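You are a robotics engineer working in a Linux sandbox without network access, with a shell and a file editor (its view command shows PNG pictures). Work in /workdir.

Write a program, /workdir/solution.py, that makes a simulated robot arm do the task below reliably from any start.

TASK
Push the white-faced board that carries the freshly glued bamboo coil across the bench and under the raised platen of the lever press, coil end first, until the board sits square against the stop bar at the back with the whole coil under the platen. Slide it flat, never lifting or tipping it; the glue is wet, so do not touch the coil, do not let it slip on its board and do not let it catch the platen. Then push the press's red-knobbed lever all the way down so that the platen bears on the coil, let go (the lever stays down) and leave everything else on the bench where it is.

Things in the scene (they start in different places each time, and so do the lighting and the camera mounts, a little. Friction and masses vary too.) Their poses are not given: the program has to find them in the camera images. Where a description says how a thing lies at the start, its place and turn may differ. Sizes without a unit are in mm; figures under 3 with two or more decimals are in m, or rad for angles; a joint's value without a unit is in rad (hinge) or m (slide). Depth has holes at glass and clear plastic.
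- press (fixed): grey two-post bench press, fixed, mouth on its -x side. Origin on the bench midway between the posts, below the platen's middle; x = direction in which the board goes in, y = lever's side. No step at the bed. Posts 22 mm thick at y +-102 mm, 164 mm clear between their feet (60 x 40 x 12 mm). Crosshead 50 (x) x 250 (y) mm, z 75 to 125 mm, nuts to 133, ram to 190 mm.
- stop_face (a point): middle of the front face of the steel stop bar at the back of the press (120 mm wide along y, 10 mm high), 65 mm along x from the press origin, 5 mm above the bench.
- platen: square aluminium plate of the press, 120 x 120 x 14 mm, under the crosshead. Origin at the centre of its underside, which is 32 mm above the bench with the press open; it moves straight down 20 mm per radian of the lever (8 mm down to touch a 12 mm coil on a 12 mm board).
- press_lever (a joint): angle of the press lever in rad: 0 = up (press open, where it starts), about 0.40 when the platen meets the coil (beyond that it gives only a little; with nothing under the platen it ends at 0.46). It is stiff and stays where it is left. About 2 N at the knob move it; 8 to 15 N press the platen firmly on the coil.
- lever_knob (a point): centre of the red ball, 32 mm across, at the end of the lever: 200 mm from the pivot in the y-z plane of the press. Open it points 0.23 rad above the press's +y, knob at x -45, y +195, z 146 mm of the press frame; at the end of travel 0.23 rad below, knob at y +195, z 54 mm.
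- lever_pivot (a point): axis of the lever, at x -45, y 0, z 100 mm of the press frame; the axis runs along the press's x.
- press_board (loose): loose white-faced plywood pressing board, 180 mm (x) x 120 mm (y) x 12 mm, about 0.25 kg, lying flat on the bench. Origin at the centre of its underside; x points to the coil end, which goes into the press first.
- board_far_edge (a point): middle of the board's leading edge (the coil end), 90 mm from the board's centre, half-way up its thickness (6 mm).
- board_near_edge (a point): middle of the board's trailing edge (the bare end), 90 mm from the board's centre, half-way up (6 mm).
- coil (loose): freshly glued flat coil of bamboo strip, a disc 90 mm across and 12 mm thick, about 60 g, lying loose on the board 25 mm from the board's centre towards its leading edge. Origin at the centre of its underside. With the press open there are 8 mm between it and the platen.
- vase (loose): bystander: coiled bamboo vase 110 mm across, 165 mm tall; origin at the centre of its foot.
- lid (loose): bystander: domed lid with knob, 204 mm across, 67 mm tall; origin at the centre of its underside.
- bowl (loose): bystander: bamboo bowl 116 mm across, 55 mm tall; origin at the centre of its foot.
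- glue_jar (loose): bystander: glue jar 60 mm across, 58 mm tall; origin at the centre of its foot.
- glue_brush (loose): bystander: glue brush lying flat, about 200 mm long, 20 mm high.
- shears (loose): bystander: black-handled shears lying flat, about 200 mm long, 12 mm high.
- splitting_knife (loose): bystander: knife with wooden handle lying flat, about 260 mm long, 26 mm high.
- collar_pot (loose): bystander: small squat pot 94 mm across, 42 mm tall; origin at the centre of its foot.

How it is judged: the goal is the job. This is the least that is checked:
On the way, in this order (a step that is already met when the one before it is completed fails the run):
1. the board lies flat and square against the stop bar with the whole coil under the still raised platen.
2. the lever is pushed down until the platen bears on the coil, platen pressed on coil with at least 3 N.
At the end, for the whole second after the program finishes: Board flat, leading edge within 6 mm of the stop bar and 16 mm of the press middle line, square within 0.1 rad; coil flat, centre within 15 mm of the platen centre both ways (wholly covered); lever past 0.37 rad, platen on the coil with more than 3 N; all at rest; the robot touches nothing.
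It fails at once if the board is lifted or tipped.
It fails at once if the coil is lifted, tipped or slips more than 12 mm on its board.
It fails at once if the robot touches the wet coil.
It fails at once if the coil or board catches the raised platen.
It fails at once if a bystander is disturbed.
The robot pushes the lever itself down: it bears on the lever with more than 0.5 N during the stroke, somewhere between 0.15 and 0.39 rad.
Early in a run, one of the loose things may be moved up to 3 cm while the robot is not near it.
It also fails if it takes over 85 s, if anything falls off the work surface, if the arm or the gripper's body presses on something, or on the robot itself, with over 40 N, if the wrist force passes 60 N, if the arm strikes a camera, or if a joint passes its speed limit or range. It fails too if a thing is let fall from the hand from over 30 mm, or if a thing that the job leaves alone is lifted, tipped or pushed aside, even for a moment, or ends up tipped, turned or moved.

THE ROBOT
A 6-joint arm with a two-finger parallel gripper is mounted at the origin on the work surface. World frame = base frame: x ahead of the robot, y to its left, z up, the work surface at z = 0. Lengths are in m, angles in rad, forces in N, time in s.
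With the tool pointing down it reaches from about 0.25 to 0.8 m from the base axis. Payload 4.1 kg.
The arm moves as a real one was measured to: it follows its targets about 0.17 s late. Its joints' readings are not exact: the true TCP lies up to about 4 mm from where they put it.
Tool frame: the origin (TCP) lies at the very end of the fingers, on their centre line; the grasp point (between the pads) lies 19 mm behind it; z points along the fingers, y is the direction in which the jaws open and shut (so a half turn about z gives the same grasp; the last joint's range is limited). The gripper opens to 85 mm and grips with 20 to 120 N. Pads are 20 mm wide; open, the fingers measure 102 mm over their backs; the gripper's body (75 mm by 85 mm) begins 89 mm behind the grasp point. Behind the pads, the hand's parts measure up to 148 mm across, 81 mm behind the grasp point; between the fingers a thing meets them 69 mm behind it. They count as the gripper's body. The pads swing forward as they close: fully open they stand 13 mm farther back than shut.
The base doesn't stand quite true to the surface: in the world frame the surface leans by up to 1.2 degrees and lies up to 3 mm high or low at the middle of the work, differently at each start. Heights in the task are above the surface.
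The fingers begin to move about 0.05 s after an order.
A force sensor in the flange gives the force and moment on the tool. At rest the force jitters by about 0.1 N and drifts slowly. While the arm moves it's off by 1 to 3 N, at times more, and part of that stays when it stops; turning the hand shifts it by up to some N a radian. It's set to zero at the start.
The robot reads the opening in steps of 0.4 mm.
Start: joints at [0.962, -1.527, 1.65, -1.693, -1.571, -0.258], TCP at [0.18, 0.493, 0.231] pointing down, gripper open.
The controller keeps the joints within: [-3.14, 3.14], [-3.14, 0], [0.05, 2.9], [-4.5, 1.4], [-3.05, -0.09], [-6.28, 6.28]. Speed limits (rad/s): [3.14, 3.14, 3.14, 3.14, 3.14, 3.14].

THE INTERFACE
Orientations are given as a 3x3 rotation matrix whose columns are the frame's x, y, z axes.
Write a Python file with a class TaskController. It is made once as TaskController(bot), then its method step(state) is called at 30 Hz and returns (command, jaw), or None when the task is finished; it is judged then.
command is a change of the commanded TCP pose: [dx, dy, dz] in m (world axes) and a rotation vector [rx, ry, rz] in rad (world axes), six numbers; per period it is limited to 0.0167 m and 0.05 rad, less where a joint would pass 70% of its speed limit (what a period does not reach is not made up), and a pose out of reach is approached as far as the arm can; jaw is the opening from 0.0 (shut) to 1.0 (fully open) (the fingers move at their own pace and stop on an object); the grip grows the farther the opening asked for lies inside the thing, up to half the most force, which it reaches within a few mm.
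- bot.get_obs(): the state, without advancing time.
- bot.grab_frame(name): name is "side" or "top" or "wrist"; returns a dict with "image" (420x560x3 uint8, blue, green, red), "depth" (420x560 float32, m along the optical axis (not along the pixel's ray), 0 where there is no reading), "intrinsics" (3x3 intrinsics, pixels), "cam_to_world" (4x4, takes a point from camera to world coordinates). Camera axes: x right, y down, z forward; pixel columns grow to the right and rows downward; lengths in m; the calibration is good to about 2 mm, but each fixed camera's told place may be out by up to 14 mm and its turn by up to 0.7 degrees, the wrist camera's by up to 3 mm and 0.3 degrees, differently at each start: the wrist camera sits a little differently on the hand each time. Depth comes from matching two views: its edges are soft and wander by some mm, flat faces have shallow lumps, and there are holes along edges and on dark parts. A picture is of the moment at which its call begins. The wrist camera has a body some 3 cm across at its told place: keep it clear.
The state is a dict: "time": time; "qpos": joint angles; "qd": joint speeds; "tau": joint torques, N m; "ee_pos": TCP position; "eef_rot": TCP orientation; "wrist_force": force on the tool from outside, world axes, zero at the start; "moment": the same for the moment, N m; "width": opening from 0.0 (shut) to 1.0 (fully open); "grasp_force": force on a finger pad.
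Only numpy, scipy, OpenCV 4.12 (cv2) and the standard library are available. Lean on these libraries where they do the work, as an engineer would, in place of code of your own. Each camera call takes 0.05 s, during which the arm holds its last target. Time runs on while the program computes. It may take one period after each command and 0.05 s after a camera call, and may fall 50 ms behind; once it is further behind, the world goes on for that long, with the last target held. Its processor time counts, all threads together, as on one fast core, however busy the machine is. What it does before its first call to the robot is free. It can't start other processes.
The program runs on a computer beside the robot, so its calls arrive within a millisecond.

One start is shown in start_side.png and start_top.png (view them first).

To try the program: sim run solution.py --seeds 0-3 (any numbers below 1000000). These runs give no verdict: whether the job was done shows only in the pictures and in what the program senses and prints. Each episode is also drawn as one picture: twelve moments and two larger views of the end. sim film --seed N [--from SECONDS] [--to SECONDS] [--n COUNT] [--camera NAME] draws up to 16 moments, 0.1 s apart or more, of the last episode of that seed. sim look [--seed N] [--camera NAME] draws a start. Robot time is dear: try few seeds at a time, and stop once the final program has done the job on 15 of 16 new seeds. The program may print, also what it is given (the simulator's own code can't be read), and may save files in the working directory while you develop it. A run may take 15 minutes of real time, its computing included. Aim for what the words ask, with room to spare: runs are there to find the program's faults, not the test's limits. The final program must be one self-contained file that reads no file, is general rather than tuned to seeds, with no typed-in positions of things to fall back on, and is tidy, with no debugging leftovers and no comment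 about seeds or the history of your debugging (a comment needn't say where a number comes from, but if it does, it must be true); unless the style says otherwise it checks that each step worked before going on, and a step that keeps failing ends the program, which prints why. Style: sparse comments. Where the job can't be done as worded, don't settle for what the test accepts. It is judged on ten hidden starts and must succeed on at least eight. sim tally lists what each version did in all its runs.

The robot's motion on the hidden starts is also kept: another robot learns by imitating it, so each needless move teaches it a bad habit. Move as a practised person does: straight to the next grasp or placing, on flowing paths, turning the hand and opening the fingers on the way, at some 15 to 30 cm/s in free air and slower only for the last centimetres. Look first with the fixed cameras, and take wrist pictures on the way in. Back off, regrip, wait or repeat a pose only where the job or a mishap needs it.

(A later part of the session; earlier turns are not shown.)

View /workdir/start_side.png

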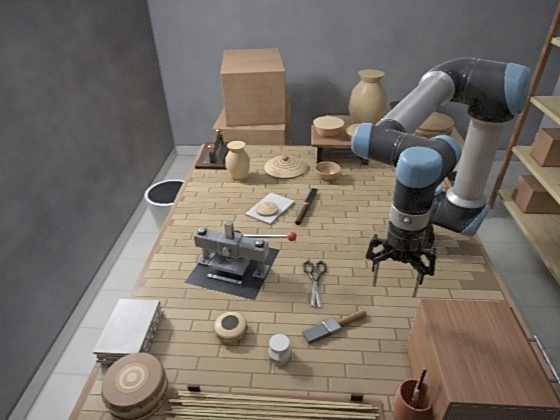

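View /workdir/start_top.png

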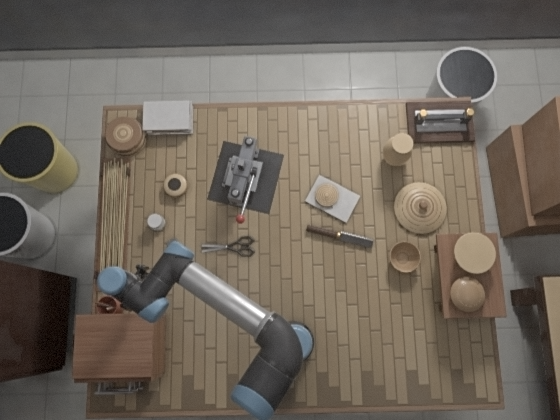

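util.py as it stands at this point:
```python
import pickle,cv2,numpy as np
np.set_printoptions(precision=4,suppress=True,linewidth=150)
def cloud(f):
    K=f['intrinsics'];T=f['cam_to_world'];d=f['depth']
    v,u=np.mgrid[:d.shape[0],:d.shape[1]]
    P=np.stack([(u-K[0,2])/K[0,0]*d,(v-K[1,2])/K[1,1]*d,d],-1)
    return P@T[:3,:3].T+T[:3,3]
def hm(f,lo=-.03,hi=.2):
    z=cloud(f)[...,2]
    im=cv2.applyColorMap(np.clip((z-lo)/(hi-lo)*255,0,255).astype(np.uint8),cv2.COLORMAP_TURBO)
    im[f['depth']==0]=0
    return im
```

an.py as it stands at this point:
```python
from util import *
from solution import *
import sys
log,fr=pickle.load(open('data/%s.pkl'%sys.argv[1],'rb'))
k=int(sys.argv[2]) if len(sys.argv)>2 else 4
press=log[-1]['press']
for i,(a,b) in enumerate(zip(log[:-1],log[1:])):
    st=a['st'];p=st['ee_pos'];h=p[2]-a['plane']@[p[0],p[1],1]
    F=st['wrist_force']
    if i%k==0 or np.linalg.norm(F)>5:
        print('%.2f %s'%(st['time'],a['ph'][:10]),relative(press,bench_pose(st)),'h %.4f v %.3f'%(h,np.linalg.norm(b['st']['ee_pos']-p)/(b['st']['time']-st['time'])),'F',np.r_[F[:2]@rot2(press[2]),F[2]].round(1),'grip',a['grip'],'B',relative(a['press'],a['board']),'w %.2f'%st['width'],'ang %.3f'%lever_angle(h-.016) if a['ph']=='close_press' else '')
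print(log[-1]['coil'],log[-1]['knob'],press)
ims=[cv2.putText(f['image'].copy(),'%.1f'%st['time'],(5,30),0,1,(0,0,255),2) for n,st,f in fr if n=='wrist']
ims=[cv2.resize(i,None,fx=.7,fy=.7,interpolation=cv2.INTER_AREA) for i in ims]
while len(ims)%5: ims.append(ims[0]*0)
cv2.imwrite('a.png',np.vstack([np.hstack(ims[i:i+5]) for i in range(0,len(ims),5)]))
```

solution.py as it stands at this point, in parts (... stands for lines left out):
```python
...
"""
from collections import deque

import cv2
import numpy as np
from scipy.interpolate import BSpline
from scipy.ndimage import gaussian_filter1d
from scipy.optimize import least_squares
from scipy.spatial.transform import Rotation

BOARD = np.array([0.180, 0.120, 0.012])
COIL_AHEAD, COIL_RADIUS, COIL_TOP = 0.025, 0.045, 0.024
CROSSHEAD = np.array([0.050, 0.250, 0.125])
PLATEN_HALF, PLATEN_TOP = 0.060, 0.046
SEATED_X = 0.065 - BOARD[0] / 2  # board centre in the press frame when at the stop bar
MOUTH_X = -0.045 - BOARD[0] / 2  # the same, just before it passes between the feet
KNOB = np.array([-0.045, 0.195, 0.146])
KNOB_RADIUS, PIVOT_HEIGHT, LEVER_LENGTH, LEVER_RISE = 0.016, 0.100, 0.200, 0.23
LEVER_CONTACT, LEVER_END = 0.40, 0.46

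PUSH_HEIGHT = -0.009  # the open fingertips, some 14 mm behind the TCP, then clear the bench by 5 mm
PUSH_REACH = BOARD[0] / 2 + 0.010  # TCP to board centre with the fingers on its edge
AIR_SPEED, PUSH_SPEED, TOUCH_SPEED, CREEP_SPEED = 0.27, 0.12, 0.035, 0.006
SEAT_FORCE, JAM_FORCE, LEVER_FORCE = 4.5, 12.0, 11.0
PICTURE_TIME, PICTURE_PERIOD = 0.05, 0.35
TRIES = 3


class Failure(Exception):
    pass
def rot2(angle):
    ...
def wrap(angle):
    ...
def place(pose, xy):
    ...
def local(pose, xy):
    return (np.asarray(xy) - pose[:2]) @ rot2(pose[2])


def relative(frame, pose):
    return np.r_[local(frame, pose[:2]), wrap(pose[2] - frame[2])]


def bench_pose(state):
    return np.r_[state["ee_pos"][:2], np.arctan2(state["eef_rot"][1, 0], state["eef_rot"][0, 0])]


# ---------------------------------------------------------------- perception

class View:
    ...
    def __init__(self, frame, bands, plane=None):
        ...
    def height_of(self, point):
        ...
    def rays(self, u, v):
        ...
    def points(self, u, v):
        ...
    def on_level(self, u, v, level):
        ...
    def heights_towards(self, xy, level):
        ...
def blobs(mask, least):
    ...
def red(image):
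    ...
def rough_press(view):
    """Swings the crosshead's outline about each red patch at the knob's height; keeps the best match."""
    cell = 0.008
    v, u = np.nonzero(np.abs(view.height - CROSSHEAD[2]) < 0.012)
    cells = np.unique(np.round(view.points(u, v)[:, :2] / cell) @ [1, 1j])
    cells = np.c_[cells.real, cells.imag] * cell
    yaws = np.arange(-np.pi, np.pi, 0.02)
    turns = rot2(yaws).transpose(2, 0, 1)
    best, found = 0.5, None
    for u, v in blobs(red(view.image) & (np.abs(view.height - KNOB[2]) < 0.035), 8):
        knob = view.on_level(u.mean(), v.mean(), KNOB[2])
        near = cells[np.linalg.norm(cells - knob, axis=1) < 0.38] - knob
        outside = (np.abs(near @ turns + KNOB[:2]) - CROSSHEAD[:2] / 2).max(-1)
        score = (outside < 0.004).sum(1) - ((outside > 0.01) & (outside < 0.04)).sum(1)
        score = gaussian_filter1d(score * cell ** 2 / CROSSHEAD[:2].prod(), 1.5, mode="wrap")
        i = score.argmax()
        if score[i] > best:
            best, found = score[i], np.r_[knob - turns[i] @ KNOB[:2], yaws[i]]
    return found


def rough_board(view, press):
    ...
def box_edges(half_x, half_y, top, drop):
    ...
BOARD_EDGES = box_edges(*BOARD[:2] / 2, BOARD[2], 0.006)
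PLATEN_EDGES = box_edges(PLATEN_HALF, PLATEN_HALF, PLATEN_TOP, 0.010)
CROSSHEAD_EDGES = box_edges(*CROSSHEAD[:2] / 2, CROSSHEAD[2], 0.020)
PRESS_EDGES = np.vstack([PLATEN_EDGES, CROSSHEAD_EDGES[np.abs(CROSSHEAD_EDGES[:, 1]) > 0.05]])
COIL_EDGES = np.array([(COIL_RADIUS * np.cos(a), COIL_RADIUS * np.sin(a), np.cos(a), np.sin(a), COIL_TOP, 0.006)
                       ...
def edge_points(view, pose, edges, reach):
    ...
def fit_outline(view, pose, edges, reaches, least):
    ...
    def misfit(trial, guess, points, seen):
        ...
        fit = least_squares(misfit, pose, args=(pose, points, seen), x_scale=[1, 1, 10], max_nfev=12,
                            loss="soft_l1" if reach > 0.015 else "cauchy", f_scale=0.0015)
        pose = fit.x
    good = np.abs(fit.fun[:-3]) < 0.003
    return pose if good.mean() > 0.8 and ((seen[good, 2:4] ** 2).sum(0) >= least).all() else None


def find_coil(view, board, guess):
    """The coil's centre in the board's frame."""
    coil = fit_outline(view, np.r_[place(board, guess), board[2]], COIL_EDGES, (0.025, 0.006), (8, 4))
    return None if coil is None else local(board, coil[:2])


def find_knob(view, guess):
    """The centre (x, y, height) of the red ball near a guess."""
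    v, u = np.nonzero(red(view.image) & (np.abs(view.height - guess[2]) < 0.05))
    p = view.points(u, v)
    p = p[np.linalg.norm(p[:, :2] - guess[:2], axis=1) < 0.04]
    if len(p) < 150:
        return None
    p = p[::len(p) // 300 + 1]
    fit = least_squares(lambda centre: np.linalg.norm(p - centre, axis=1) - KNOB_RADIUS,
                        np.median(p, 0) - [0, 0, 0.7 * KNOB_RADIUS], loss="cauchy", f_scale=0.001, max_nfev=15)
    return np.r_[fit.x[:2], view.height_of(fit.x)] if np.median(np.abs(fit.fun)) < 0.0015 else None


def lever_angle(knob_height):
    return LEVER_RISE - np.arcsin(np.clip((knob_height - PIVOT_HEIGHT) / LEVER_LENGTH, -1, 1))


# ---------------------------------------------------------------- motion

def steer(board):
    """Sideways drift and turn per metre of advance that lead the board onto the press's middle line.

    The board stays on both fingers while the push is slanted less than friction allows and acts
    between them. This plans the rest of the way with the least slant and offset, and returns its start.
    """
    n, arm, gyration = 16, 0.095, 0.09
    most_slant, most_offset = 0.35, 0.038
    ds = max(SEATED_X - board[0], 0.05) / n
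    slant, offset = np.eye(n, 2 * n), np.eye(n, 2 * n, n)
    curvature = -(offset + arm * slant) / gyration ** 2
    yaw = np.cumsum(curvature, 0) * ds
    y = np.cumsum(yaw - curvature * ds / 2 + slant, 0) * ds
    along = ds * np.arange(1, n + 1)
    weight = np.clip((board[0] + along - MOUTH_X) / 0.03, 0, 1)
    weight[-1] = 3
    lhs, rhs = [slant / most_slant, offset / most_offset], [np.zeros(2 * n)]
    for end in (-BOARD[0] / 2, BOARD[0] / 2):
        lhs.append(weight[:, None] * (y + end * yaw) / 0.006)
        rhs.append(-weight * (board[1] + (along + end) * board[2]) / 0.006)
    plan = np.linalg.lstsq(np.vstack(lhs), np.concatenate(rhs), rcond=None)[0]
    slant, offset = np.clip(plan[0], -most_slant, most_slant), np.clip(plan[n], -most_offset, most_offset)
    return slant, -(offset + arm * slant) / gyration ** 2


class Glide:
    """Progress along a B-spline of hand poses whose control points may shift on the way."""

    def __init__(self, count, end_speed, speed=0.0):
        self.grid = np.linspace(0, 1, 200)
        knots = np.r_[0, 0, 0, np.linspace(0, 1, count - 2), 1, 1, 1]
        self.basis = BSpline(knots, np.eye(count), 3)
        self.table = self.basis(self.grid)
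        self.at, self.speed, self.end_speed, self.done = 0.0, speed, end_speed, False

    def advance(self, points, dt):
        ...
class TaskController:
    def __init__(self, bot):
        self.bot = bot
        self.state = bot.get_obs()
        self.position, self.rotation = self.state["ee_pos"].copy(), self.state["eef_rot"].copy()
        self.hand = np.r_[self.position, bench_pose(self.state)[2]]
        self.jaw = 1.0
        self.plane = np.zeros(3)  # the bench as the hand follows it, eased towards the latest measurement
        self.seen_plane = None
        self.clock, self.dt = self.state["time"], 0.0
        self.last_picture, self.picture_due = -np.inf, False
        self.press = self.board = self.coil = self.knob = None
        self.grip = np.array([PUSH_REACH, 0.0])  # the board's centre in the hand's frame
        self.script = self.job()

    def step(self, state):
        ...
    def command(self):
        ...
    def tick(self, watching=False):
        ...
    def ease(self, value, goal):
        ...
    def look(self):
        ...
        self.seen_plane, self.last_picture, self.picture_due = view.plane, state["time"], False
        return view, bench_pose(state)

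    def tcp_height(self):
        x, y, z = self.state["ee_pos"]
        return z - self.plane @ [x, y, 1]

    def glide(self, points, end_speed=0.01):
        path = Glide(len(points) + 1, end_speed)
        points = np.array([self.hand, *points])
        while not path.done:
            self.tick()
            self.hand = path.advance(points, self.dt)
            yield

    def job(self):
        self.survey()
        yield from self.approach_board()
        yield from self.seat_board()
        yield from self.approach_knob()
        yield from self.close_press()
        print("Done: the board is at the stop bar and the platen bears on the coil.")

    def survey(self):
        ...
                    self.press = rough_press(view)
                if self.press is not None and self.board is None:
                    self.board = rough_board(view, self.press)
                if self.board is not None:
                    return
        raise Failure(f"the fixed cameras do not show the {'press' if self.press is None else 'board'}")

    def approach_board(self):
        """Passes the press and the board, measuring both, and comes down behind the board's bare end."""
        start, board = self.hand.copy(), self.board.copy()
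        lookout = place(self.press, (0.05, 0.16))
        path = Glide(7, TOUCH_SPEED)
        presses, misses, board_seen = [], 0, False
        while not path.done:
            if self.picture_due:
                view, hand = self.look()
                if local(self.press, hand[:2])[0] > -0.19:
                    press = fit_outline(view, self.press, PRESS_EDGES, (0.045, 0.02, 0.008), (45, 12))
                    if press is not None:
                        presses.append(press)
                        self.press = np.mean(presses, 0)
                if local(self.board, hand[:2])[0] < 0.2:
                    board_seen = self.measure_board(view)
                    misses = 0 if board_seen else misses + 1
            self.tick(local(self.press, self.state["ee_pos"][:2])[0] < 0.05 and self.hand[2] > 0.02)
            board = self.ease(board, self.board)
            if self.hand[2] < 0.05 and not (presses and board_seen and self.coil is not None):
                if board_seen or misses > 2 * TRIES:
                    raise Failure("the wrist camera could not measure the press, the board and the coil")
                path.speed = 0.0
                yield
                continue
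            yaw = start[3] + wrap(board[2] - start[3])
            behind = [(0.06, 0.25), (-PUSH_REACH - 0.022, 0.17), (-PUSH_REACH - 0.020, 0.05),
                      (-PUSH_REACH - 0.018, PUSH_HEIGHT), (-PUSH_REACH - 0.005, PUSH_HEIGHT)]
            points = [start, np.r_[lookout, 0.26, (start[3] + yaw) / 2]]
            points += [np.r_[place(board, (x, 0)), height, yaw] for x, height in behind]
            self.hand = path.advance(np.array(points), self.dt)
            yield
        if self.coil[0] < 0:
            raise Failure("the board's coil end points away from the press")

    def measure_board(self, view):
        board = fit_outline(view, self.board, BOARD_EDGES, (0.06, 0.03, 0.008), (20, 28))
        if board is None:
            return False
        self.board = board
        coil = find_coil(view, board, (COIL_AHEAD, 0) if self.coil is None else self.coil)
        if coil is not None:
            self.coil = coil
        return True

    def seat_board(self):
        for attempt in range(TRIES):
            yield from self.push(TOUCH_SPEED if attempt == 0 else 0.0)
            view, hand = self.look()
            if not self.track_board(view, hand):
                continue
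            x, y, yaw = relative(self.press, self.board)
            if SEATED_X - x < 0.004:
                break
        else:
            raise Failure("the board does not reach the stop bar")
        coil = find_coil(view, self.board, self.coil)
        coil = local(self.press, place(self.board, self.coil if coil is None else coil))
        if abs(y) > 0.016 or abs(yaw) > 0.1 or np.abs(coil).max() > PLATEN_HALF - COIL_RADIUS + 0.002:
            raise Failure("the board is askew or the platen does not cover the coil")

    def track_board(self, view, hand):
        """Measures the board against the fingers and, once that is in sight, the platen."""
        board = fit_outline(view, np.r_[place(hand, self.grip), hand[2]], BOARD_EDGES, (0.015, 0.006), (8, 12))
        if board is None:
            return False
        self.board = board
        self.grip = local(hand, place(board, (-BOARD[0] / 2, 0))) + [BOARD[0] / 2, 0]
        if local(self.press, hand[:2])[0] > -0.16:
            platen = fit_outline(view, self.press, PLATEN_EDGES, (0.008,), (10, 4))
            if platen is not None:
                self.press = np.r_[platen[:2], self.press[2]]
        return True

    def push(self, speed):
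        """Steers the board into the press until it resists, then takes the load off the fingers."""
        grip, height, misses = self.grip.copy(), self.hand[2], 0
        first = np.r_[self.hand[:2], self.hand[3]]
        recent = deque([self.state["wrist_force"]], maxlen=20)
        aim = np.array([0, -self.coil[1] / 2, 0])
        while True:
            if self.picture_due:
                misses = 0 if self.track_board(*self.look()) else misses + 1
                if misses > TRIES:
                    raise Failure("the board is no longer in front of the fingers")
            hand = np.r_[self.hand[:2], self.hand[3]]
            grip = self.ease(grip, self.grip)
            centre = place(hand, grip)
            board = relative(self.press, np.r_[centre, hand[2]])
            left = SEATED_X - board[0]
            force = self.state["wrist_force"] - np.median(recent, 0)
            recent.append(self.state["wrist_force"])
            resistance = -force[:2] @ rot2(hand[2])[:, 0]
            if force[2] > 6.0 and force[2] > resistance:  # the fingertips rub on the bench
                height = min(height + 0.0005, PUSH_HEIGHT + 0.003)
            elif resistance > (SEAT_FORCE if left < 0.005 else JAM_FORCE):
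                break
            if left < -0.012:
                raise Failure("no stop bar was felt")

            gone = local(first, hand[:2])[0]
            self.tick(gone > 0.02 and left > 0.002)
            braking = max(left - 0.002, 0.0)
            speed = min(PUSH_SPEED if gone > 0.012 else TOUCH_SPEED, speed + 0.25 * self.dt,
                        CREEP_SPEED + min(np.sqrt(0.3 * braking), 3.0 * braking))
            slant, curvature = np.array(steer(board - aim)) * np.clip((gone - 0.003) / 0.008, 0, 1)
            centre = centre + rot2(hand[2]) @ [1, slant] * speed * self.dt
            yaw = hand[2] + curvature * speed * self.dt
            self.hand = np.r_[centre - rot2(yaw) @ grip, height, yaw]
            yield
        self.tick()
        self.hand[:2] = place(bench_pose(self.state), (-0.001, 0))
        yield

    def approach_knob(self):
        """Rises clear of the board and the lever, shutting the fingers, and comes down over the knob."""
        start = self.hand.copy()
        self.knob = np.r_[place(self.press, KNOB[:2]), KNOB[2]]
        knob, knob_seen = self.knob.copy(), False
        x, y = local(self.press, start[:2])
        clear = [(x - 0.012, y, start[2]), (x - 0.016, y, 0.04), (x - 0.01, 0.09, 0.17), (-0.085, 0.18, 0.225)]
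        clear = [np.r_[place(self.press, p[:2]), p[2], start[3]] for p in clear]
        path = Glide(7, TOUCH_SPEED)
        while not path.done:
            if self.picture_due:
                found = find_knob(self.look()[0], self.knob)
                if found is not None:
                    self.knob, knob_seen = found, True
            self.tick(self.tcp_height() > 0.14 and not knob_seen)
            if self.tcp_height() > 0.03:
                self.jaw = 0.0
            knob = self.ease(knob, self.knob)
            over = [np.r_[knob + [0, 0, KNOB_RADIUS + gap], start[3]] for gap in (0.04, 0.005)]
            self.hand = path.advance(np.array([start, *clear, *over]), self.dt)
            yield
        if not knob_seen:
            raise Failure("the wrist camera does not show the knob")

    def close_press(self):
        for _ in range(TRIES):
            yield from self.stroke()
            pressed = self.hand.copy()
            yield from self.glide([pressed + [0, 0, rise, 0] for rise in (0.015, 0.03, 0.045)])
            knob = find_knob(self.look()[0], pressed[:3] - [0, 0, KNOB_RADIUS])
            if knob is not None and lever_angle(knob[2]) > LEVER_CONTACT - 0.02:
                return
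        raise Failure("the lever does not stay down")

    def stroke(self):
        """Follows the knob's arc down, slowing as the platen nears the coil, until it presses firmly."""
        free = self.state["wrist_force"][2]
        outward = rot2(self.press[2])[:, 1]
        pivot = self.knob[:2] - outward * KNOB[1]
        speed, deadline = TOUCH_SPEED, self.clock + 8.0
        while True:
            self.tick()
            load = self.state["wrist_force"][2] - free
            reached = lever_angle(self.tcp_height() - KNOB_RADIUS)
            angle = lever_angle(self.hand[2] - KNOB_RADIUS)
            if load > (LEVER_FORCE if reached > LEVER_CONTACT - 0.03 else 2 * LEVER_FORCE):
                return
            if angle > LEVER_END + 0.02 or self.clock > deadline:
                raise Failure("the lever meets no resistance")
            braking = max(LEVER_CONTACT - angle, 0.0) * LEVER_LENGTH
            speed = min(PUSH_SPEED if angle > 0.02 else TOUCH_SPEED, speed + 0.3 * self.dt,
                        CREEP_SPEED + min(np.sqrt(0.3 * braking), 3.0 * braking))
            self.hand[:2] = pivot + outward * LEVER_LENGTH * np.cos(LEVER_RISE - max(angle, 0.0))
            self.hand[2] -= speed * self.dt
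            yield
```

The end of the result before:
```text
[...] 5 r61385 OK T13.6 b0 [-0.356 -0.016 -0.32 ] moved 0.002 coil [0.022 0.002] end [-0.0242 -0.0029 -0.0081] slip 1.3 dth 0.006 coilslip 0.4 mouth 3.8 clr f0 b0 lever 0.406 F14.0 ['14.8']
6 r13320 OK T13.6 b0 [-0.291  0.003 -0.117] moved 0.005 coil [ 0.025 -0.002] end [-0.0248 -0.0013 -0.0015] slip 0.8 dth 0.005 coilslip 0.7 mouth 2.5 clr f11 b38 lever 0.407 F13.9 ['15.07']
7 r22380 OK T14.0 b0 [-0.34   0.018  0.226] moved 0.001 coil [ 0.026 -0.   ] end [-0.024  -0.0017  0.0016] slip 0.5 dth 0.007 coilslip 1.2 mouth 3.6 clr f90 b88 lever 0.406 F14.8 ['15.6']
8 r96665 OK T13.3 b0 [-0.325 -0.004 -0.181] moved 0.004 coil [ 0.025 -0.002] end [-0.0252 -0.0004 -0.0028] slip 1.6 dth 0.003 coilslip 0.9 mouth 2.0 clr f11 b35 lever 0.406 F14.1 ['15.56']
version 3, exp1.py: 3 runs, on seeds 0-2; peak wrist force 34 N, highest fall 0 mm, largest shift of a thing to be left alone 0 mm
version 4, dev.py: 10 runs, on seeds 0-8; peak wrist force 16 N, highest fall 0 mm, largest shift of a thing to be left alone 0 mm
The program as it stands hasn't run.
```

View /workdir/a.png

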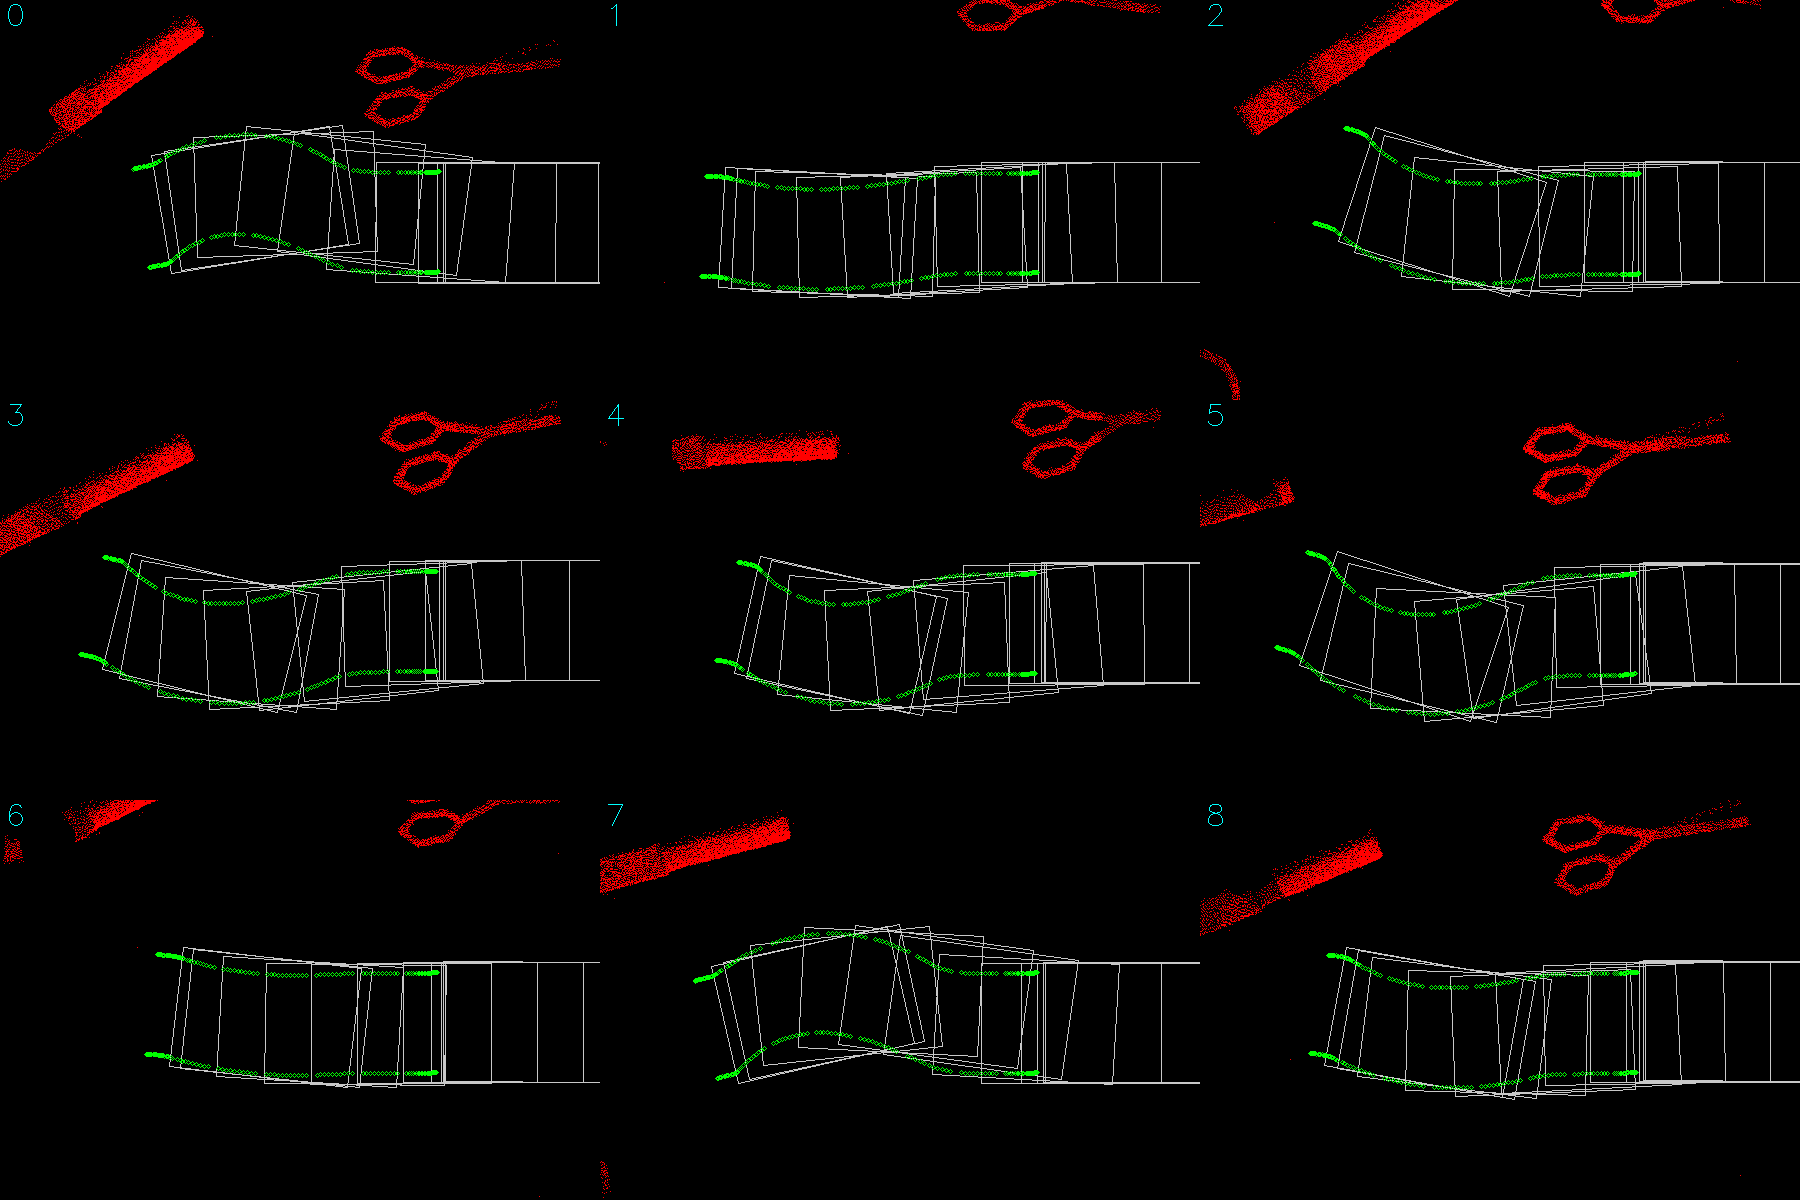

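```bash
cd /workdir; python3 - <<'E'
s=open('solution.py').read()
def rep(a,b,n=1):
    global s
    assert s.count(a)==n,(a,s.count(a)); s=s.replace(a,b)
def between(a,b,new):
    global s
    i=s.index(a);j=s.index(b,i);s=s[:i]+new+s[j:]
rep("import least_squares","import least_squares, nnls")
rep("0.27, 0.12, 0.035, 0.006","0.27, 0.12, 0.035, 0.008")
rep("4.5, 12.0, 11.0","4.5, 12.0, 10.5")
rep("def lever_angle(",'''def find_clutter(view, press, board):
    """Places, on a 4 mm grid, where something other than the press and the board lies on the bench."""
    height = cv2.medianBlur(np.nan_to_num(view.height), 3)
    mask = ((height > 0.004) & (height < 0.06) & (view.depth > 0.22)).astype(np.uint8)
    v, u = np.nonzero(cv2.morphologyEx(mask, cv2.MORPH_OPEN, np.ones((3, 3))) & (view.depth > 0))
    xy = grid_cells(view.points(u, v), 0.004)
    return xy[(outside(board, BOARD[:2] / 2, xy) > 0.008) & (outside(press, (0.085, 0.13), xy) > 0)]


def lever_angle(''')
rep("def bench_pose(",'''def outside(pose, half_size, xy):
    """How far places lie outside a rectangle; negative inside it."""
    return (np.abs(local(pose, xy)) - half_size).max(-1)


def bench_pose(''')
rep("def red(",'''def grid_cells(points, cell):
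    cells = np.unique(np.round(points[:, :2] / cell) @ [1, 1j])
    return np.c_[cells.real, cells.imag] * cell


def red(''')
rep('''    cells = np.unique(np.round(view.points(u, v)[:, :2] / cell) @ [1, 1j])
    cells = np.c_[cells.real, cells.imag] * cell
''','''    cells = grid_cells(view.points(u, v), cell)
''')
rep('''        outside = (np.abs(near @ turns + KNOB[:2]) - CROSSHEAD[:2] / 2).max(-1)
        score = (outside < 0.004).sum(1) - ((outside > 0.01) & (outside < 0.04)).sum(1)
''','''        beyond = (np.abs(near @ turns + KNOB[:2]) - CROSSHEAD[:2] / 2).max(-1)
        score = (beyond < 0.004).sum(1) - ((beyond > 0.01) & (beyond < 0.04)).sum(1)
''')
between("def steer(","class Glide",'''def lane_sides(clutter, board):
    """Rows of (x, y, side): the clutter nearest to the board's way on its left (1) and its right (-1)."""
    x, y = clutter.T
    aside = y - np.interp(x, [board[0], 0], [board[1], 0])
    near = (np.abs(aside) < 0.17) & (x > board[0] - 0.14) & (x < 0)
    strips = np.floor(x / 0.015) * np.sign(aside) + 0.25 * np.sign(aside)
    order = np.nonzero(near)[0][np.argsort(np.abs(aside[near]))]
    nearest = order[np.unique(np.c_[np.floor(x / 0.015), np.sign(aside)][order], axis=0, return_index=True)[1]]
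    return np.c_[clutter[nearest], np.sign(aside[nearest])]


def soft_constrained_lstsq(A, b, G, h):
    """Minimises |Ax - b|^2 + |max(Gx - h, 0)|^2 by way of its dual."""
    unwind = np.linalg.inv(np.linalg.cholesky(A.T @ A))
    free = unwind.T @ unwind @ A.T @ b
    M = unwind @ G.T
    dual = nnls(np.vstack([M, np.eye(len(h))]), np.r_[np.zeros(len(M)), G @ free - h])[0]
    return free - unwind.T @ M @ dual


def plan_push(board, aim, sides):
    """Plans the board's way, in the press frame, onto the line y = aim and clear of the lane's sides.

    The board stays on both fingers while the push is slanted less than friction allows and acts
    between them, so the plan keeps slant and offset small. Returns the sideways drift and the turn
    per metre of advance to begin with, and the poses along the way.
    """
    n, arm, gyration = 16, 0.095, 0.09
    most_slant, most_offset, margin = 0.45, 0.042, 0.025
    ds = max(SEATED_X - board[0], 0.05) / n
    x = board[0] + ds * np.arange(1, n + 1)
    slant, offset = np.eye(n, 2 * n), np.eye(n, 2 * n, n)
    curvature = -(offset + arm * slant) / gyration ** 2
    turn = np.cumsum(curvature, 0) * ds
    drift = np.cumsum(turn - curvature * ds / 2 + slant, 0) * ds

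    def axis_y(i, ahead):
        """y of the board's middle line at step i, `ahead` of its centre, as (gain on the plan, constant)."""
        return drift[i] + ahead[:, None] * turn[i], board[1] + (x[i] - board[0] + ahead) * board[2]

    effort = np.vstack([slant / most_slant, offset / most_offset])
    weight = np.clip((x - MOUTH_X) / 0.05, 0, 1) / 0.006
    weight[-1] = 3 / 0.006
    weight = np.tile(weight, 2)
    gain, constant = axis_y(np.tile(np.arange(n), 2), np.repeat([-BOARD[0] / 2, BOARD[0] / 2], n))
    A, b = np.vstack([effort, weight[:, None] * gain]), np.r_[np.zeros(2 * n), weight * (aim - constant)]

    ahead = sides[:, 0] - x[:, None]
    i, j = np.nonzero((ahead > -PUSH_REACH - 0.02) & (ahead < BOARD[0] / 2 + 0.01))
    gain, constant = axis_y(i, ahead[i, j])
    room = sides[j, 2] * (sides[j, 1] - constant) - BOARD[1] / 2 - margin
    close = room < 0.05
    G = np.vstack([20 * effort, -20 * effort, (sides[j, 2:] * gain)[close] / 0.012])
    plan = soft_constrained_lstsq(A, b, G, np.r_[np.full(4 * n, 20.0), room[close] / 0.012])

    poses = np.c_[x, board[1] + (x - board[0]) * board[2] + drift @ plan, board[2] + turn @ plan]
    slant, offset = np.clip(plan[0], -most_slant, most_slant), np.clip(plan[n], -most_offset, most_offset)
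    return slant, -(offset + arm * slant) / gyration ** 2, poses


''')
rep("    strips = np.floor(x / 0.015) * np.sign(aside) + 0.25 * np.sign(aside)\n","")
rep("        self.grip = np.array([PUSH_REACH","        self.clutter = np.empty((0, 2))\n        self.grip = np.array([PUSH_REACH")
between("    def glide(","    def job(",'''    def lift(self, rise):
        """Raises the hand and lets it come to rest."""
        points = self.hand + np.linspace(0, rise, 4)[:, None] * [0, 0, 1, 0]
        path = Glide(len(points), TOUCH_SPEED)
        while not path.done or self.hand[2] - self.tcp_height() > 0.001:
            self.tick()
            self.hand = path.advance(points, self.dt)
            yield

''')
rep("def __init__(self, count, end_speed, speed=0.0):","def __init__(self, count, end_speed):")
rep("= 0.0, speed, end_speed, False","= 0.0, 0.0, end_speed, False")
between("    def approach_board(","    def seat_board(",'''    def approach_board(self):
        """Passes the press and the board, measuring both, and comes down behind the board's bare end."""
        start, board = self.hand.copy(), self.board.copy()
        lookout = place(self.press, (0.05, 0.16))
        descent = [(0.06, 0.25), (-PUSH_REACH - 0.022, 0.17), (-PUSH_REACH - 0.020, 0.05),
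                   (-PUSH_REACH - 0.018, PUSH_HEIGHT), (-PUSH_REACH - 0.003, PUSH_HEIGHT)]
        path = Glide(2 + len(descent), TOUCH_SPEED)
        presses, misses, cleared = [], 0, False
        while not path.done:
            if self.picture_due:
                view, hand = self.look()
                if local(self.press, hand[:2])[0] > -0.19:
                    press = fit_outline(view, self.press, PRESS_EDGES, (0.045, 0.02, 0.008), (45, 12))
                    if press is not None:
                        presses.append(press)
                        self.press = np.mean(presses, 0)
                misses = 0 if self.measure_board(view) else misses + 1
            past_lookout = local(self.press, self.state["ee_pos"][:2])[0] < 0.02
            self.tick(past_lookout and not cleared)
            board = self.ease(board, self.board)
            if self.hand[2] < 0.07 and not cleared:
                if misses > 10 or not presses:
                    raise Failure(f"the wrist camera could not measure the {'board' if presses else 'press'}")
                if misses or np.linalg.norm(board[:2] - self.board[:2]) > 0.005:
                    path.speed = 0.0
                else:
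                    self.check_way()
                    cleared = True
            yaw = start[3] + wrap(board[2] - start[3])
            points = [start, np.r_[lookout, 0.26, (start[3] + yaw) / 2]]
            points += [np.r_[place(board, (x, 0)), height, yaw] for x, height in descent]
            self.hand = path.advance(np.array(points), self.dt)
            yield

    def measure_board(self, view):
        board = fit_outline(view, self.board, BOARD_EDGES, (0.06, 0.03, 0.008), (20, 28))
        if board is None:
            return False
        self.board = board
        self.measure_coil(view)
        self.clutter = np.vstack([self.clutter, find_clutter(view, self.press, board)])
        return self.coil is not None

    def measure_coil(self, view):
        guess = place(self.board, (COIL_AHEAD, 0) if self.coil is None else self.coil)
        coil = fit_outline(view, np.r_[guess, self.board[2]], COIL_EDGES, (0.025, 0.006), (10, 5))
        if coil is not None:
            self.coil = local(self.board, coil[:2])

    def check_way(self):
        """Settles the lane and the line to aim for, and makes sure that fingers and board can pass."""
        board, clutter = relative(self.press, self.board), local(self.press, self.clutter)
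        self.sides = lane_sides(clutter, board)
        self.aim = np.clip(-self.coil[1] / 2, -0.01, 0.01)
        if self.coil[0] < 0:
            raise Failure("the board's coil end points away from the press")
        landing = np.r_[place(board, (-PUSH_REACH - 0.012, 0)), board[2]]
        if (outside(landing, (0.018, 0.05), clutter) < 0).sum() > 3:
            raise Failure("something lies where the fingers must come down")
        for pose in plan_push(board, self.aim, self.sides)[2]:
            if (outside(pose, BOARD[:2] / 2, clutter) < -0.004).sum() > 3:
                raise Failure("something lies in the board's way")

''')
between("def find_coil(","def find_knob(","")
rep("self.press = self.board = self.coil = self.knob = None","self.press = self.board = self.coil = self.knob = self.sides = self.aim = None")
rep('''        coil = find_coil(view, self.board, self.coil)
        coil = local(self.press, place(self.board, self.coil if coil is None else coil))
''','''        coil = local(self.press, place(self.board, self.coil))
''')
rep('''                self.press = np.r_[platen[:2], self.press[2]]
''','''                self.press = np.r_[platen[:2], self.press[2]]
        else:
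            self.measure_coil(view)
''')
rep("        aim = np.array([0, -self.coil[1] / 2, 0])\n","")
rep("np.array(steer(board - aim)) * np.clip((gone - 0.003) / 0.008, 0, 1)","np.array(plan_push(board, self.aim, self.sides)[:2]) * np.clip(gone / 0.008, 0, 1)")
rep("braking = max(left - 0.002, 0.0)","braking = max(left - 0.001, 0.0)")
rep('''        if not knob_seen:
            raise Failure("the wrist camera does not show the knob")
''','')
rep('''            yield from self.glide([pressed + [0, 0, rise, 0] for rise in (0.015, 0.03, 0.045)])
''','''            yield from self.lift(0.04)
''')
rep("lever_angle(knob[2]) >","self.lever_angle(knob[2]) >")
rep("reached = lever_angle(","reached = self.lever_angle(")
rep("angle = lever_angle(self.hand","angle = self.lever_angle(self.hand")
between("def lever_angle(knob_height)","# -------","")
rep("    def close_press(",'''    def lever_angle(self, knob_height):
        sine = np.sin(LEVER_RISE) - (self.knob[2] - knob_height) / LEVER_LENGTH
        return LEVER_RISE - np.arcsin(np.clip(sine, -1, 1))

    def close_press(''')
rep("KNOB_RADIUS, PIVOT_HEIGHT, LEVER_LENGTH, LEVER_RISE = 0.016, 0.100, 0.200, 0.23","KNOB_RADIUS, LEVER_LENGTH, LEVER_RISE = 0.016, 0.200, 0.23")
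open('solution.py','w').write(s)
E
cat >> util.py <<'E'
def lever_angle(z): return .23-np.arcsin(np.clip((z-.1)/.2,-1,1))
def find_coil(view,board,guess):
    import solution as S
    c=S.fit_outline(view,np.r_[S.place(board,guess),board[2]],S.COIL_EDGES,(.025,.006),(10,5))
    return None if c is None else S.local(board,c[:2])
E
cat > t6.py <<'E'
from util import *
from solution import *
import re,time
tiles=[]
def roll(b,cl,tag,avoid=True):
    sides=lane_sides(cl if avoid else cl[:0],b);b=b.copy();L=[];c=1;m=0;tm=0
    im=np.zeros((400,600,3),np.uint8);px=lambda p:np.round(np.asarray(p)*[1000,-1000]+[560,220]).astype(np.int32)
    for p in px(cl): cv2.circle(im,tuple(p.tolist()),1,(0,0,255))
    for p in px(sides[:,:2]): cv2.circle(im,tuple(p.tolist()),3,(0,255,255))
    pc=min(outside(p,BOARD[:2]/2,cl).min() for p in plan_push(b,0,sides)[2]);i=0
    while b[0]<SEATED_X:
        t0=time.process_time();t,k,_=plan_push(b,0,sides);tm=max(tm,time.process_time()-t0)
        b[:2]+=rot2(b[2])@[1,t]*.004;b[2]+=k*.004;L.append((t,-(k*.0081+.095*t),k))
        c=min(c,outside(b,BOARD[:2]/2,cl).min(),outside(np.r_[place(b,[-.1,0]),b[2]],[.01,.052],cl).min())
        if b[0]>-.12:m=max(m,abs(b[1]+.09*b[2]),abs(b[1]+(-.03-b[0])*b[2]))
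        if i%7==0: cv2.polylines(im,[px(place(b,np.array([[1,1],[1,-1],[-1,-1],[-1,1]])*BOARD[:2]/2))],True,(200,200,200))
        i+=1
    print(tag,np.abs(L).max(0),'clear %.0f pred %.0f mouth %.1f'%(c*1e3,pc*1e3,m*1e3),b,'%.1fms'%(tm*1e3));tiles.append(im)
for seed,name in re.findall(r'seed (\d+): .*?(r\d{5})',open('o1.txt').read(),re.S):
    log,fr=pickle.load(open('data/%s.pkl'%name,'rb'));push=[a for a in log if a['ph']=='seat_board'][0]
    press,b0=push['press'],push['board'];cl=[];ps=[]
    for n,st,f in fr:
        if n=='wrist' and st['time']<push['st']['time']:
            v=View(f,(.02,.01,.004,.002));b=fit_outline(v,b0,BOARD_EDGES,(.06,.03,.008),(20,28))
            p=fit_outline(v,log[0]['press'],PRESS_EDGES,(0.045, 0.02, 0.008), (45, 12))
            ps.append((round(float(local(press,st['ee_pos'][:2])[0]),2),int(p is not None),int(b is not None)))
            if b is not None: cl.append(find_clutter(v,press,b))
    print(ps)
    cl=local(press,np.vstack(cl));b=relative(press,b0)
    roll(b,cl,seed)
    if seed=='0':
        roll(b+[0,.01,0],cl,'0 +10');roll(b+[0,0,.15],cl,'0 +.15');roll(b+[0,-.02,0],cl-[0,.02],'0 -20 both')
cv2.imwrite('a.png',np.vstack([np.hstack(tiles[i:i+3]) for i in range(0,len(tiles),3)]))
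E
OMP_NUM_THREADS=1 python3 t6.py
```

View /workdir/a.png

```text
[(0.05, 0, 0), (-0.02, 1, 1), (-0.11, 1, 1), (-0.21, 0, 1), (-0.31, 0, 1), (-0.39, 0, 1), (-0.42, 0, 1)]
0 [0.45   0.0389 9.4918] clear -22 pred -22 mouth 8.0 [-0.0233 -0.     -0.0001] 3.8ms
0 +10 [ 0.45   0.042 10.463] clear -22 pred -22 mouth 8.3 [-0.0245 -0.     -0.0001] 3.2ms
0 +.15 [ 0.45   0.042 10.463] clear -23 pred -21 mouth 7.9 [-0.0229 -0.     -0.0001] 3.6ms
0 -20 both [0.45   0.042  9.4847] clear -22 pred -22 mouth 12.1 [-0.0248 -0.0001  0.0006] 4.0ms
[(0.07, 1, 0), (-0.01, 1, 0), (-0.1, 1, 0), (-0.21, 0, 1), (-0.32, 0, 1), (-0.42, 0, 1), (-0.46, 0, 1)]
1 [0.0754 0.0096 1.7733] clear 129 pred 129 mouth 0.1 [-0.0229 -0.     -0.    ] 0.5ms
[(0.05, 1, 0), (-0.03, 1, 0), (-0.11, 1, 0), (-0.21, 0, 1), (-0.31, 0, 1), (-0.4, 0, 1), (-0.43, 0, 1)]
2 [ 0.45   0.042 10.463] clear -8 pred 29 mouth 0.6 [-0.0237 -0.     -0.    ] 0.6ms
[(0.02, 1, 0), (-0.06, 1, 0), (-0.14, 1, 0), (-0.25, 0, 1), (-0.33, 0, 1), (-0.42, 0, 1), (-0.47, 0, 1)]
3 [0.1527 0.023  4.4339] clear 25 pred 36 mouth 0.3 [-0.0241 -0.     -0.    ] 0.5ms
[(0.05, 0, 0), (-0.02, 1, 0), (-0.11, 1, 0), (-0.2, 0, 1), (-0.29, 0, 1), (-0.39, 0, 1), (-0.43, 0, 1)]
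4 [0.1764 0.0265 4.9081] clear 49 pred 51 mouth 0.5 [-0.0249 -0.     -0.    ] 0.4ms
[(0.04, 0, 0), (-0.0, 1, 0), (-0.07, 1, 0), (-0.16, 1, 0), (-0.25, 0, 1), (-0.34, 0, 1), (-0.43, 0, 1), (-0.47, 0, 1)]
5 [0.191  0.0298 5.7599] clear 39 pred 57 mouth 0.4 [-0.0246 -0.     -0.    ] 0.4ms
[(0.03, 0, 0), (-0.04, 1, 0), (-0.12, 1, 1), (-0.2, 0, 1), (-0.3, 0, 1), (-0.38, 0, 1), (-0.41, 0, 1)]
6 [0.45   0.042  7.4294] clear -24 pred -25 mouth 1.6 [-0.0244  0.      0.    ] 0.7ms
[(0.04, 0, 0), (-0.03, 1, 0), (-0.12, 1, 1), (-0.21, 0, 1), (-0.3, 0, 1), (-0.4, 0, 1), (-0.45, 0, 1)]
7 [0.1908 0.0275 5.1618] clear 67 pred 69 mouth 0.4 [-0.0218  0.      0.    ] 0.4ms
[(0.04, 1, 0), (-0.04, 1, 0), (-0.13, 1, 0), (-0.23, 0, 1), (-0.32, 0, 1), (-0.41, 0, 1), (-0.44, 0, 1)]
8 [0.0996 0.0167 3.1595] clear 43 pred 55 mouth 0.4 [-0.0216 -0.     -0.    ] 0.4ms
```

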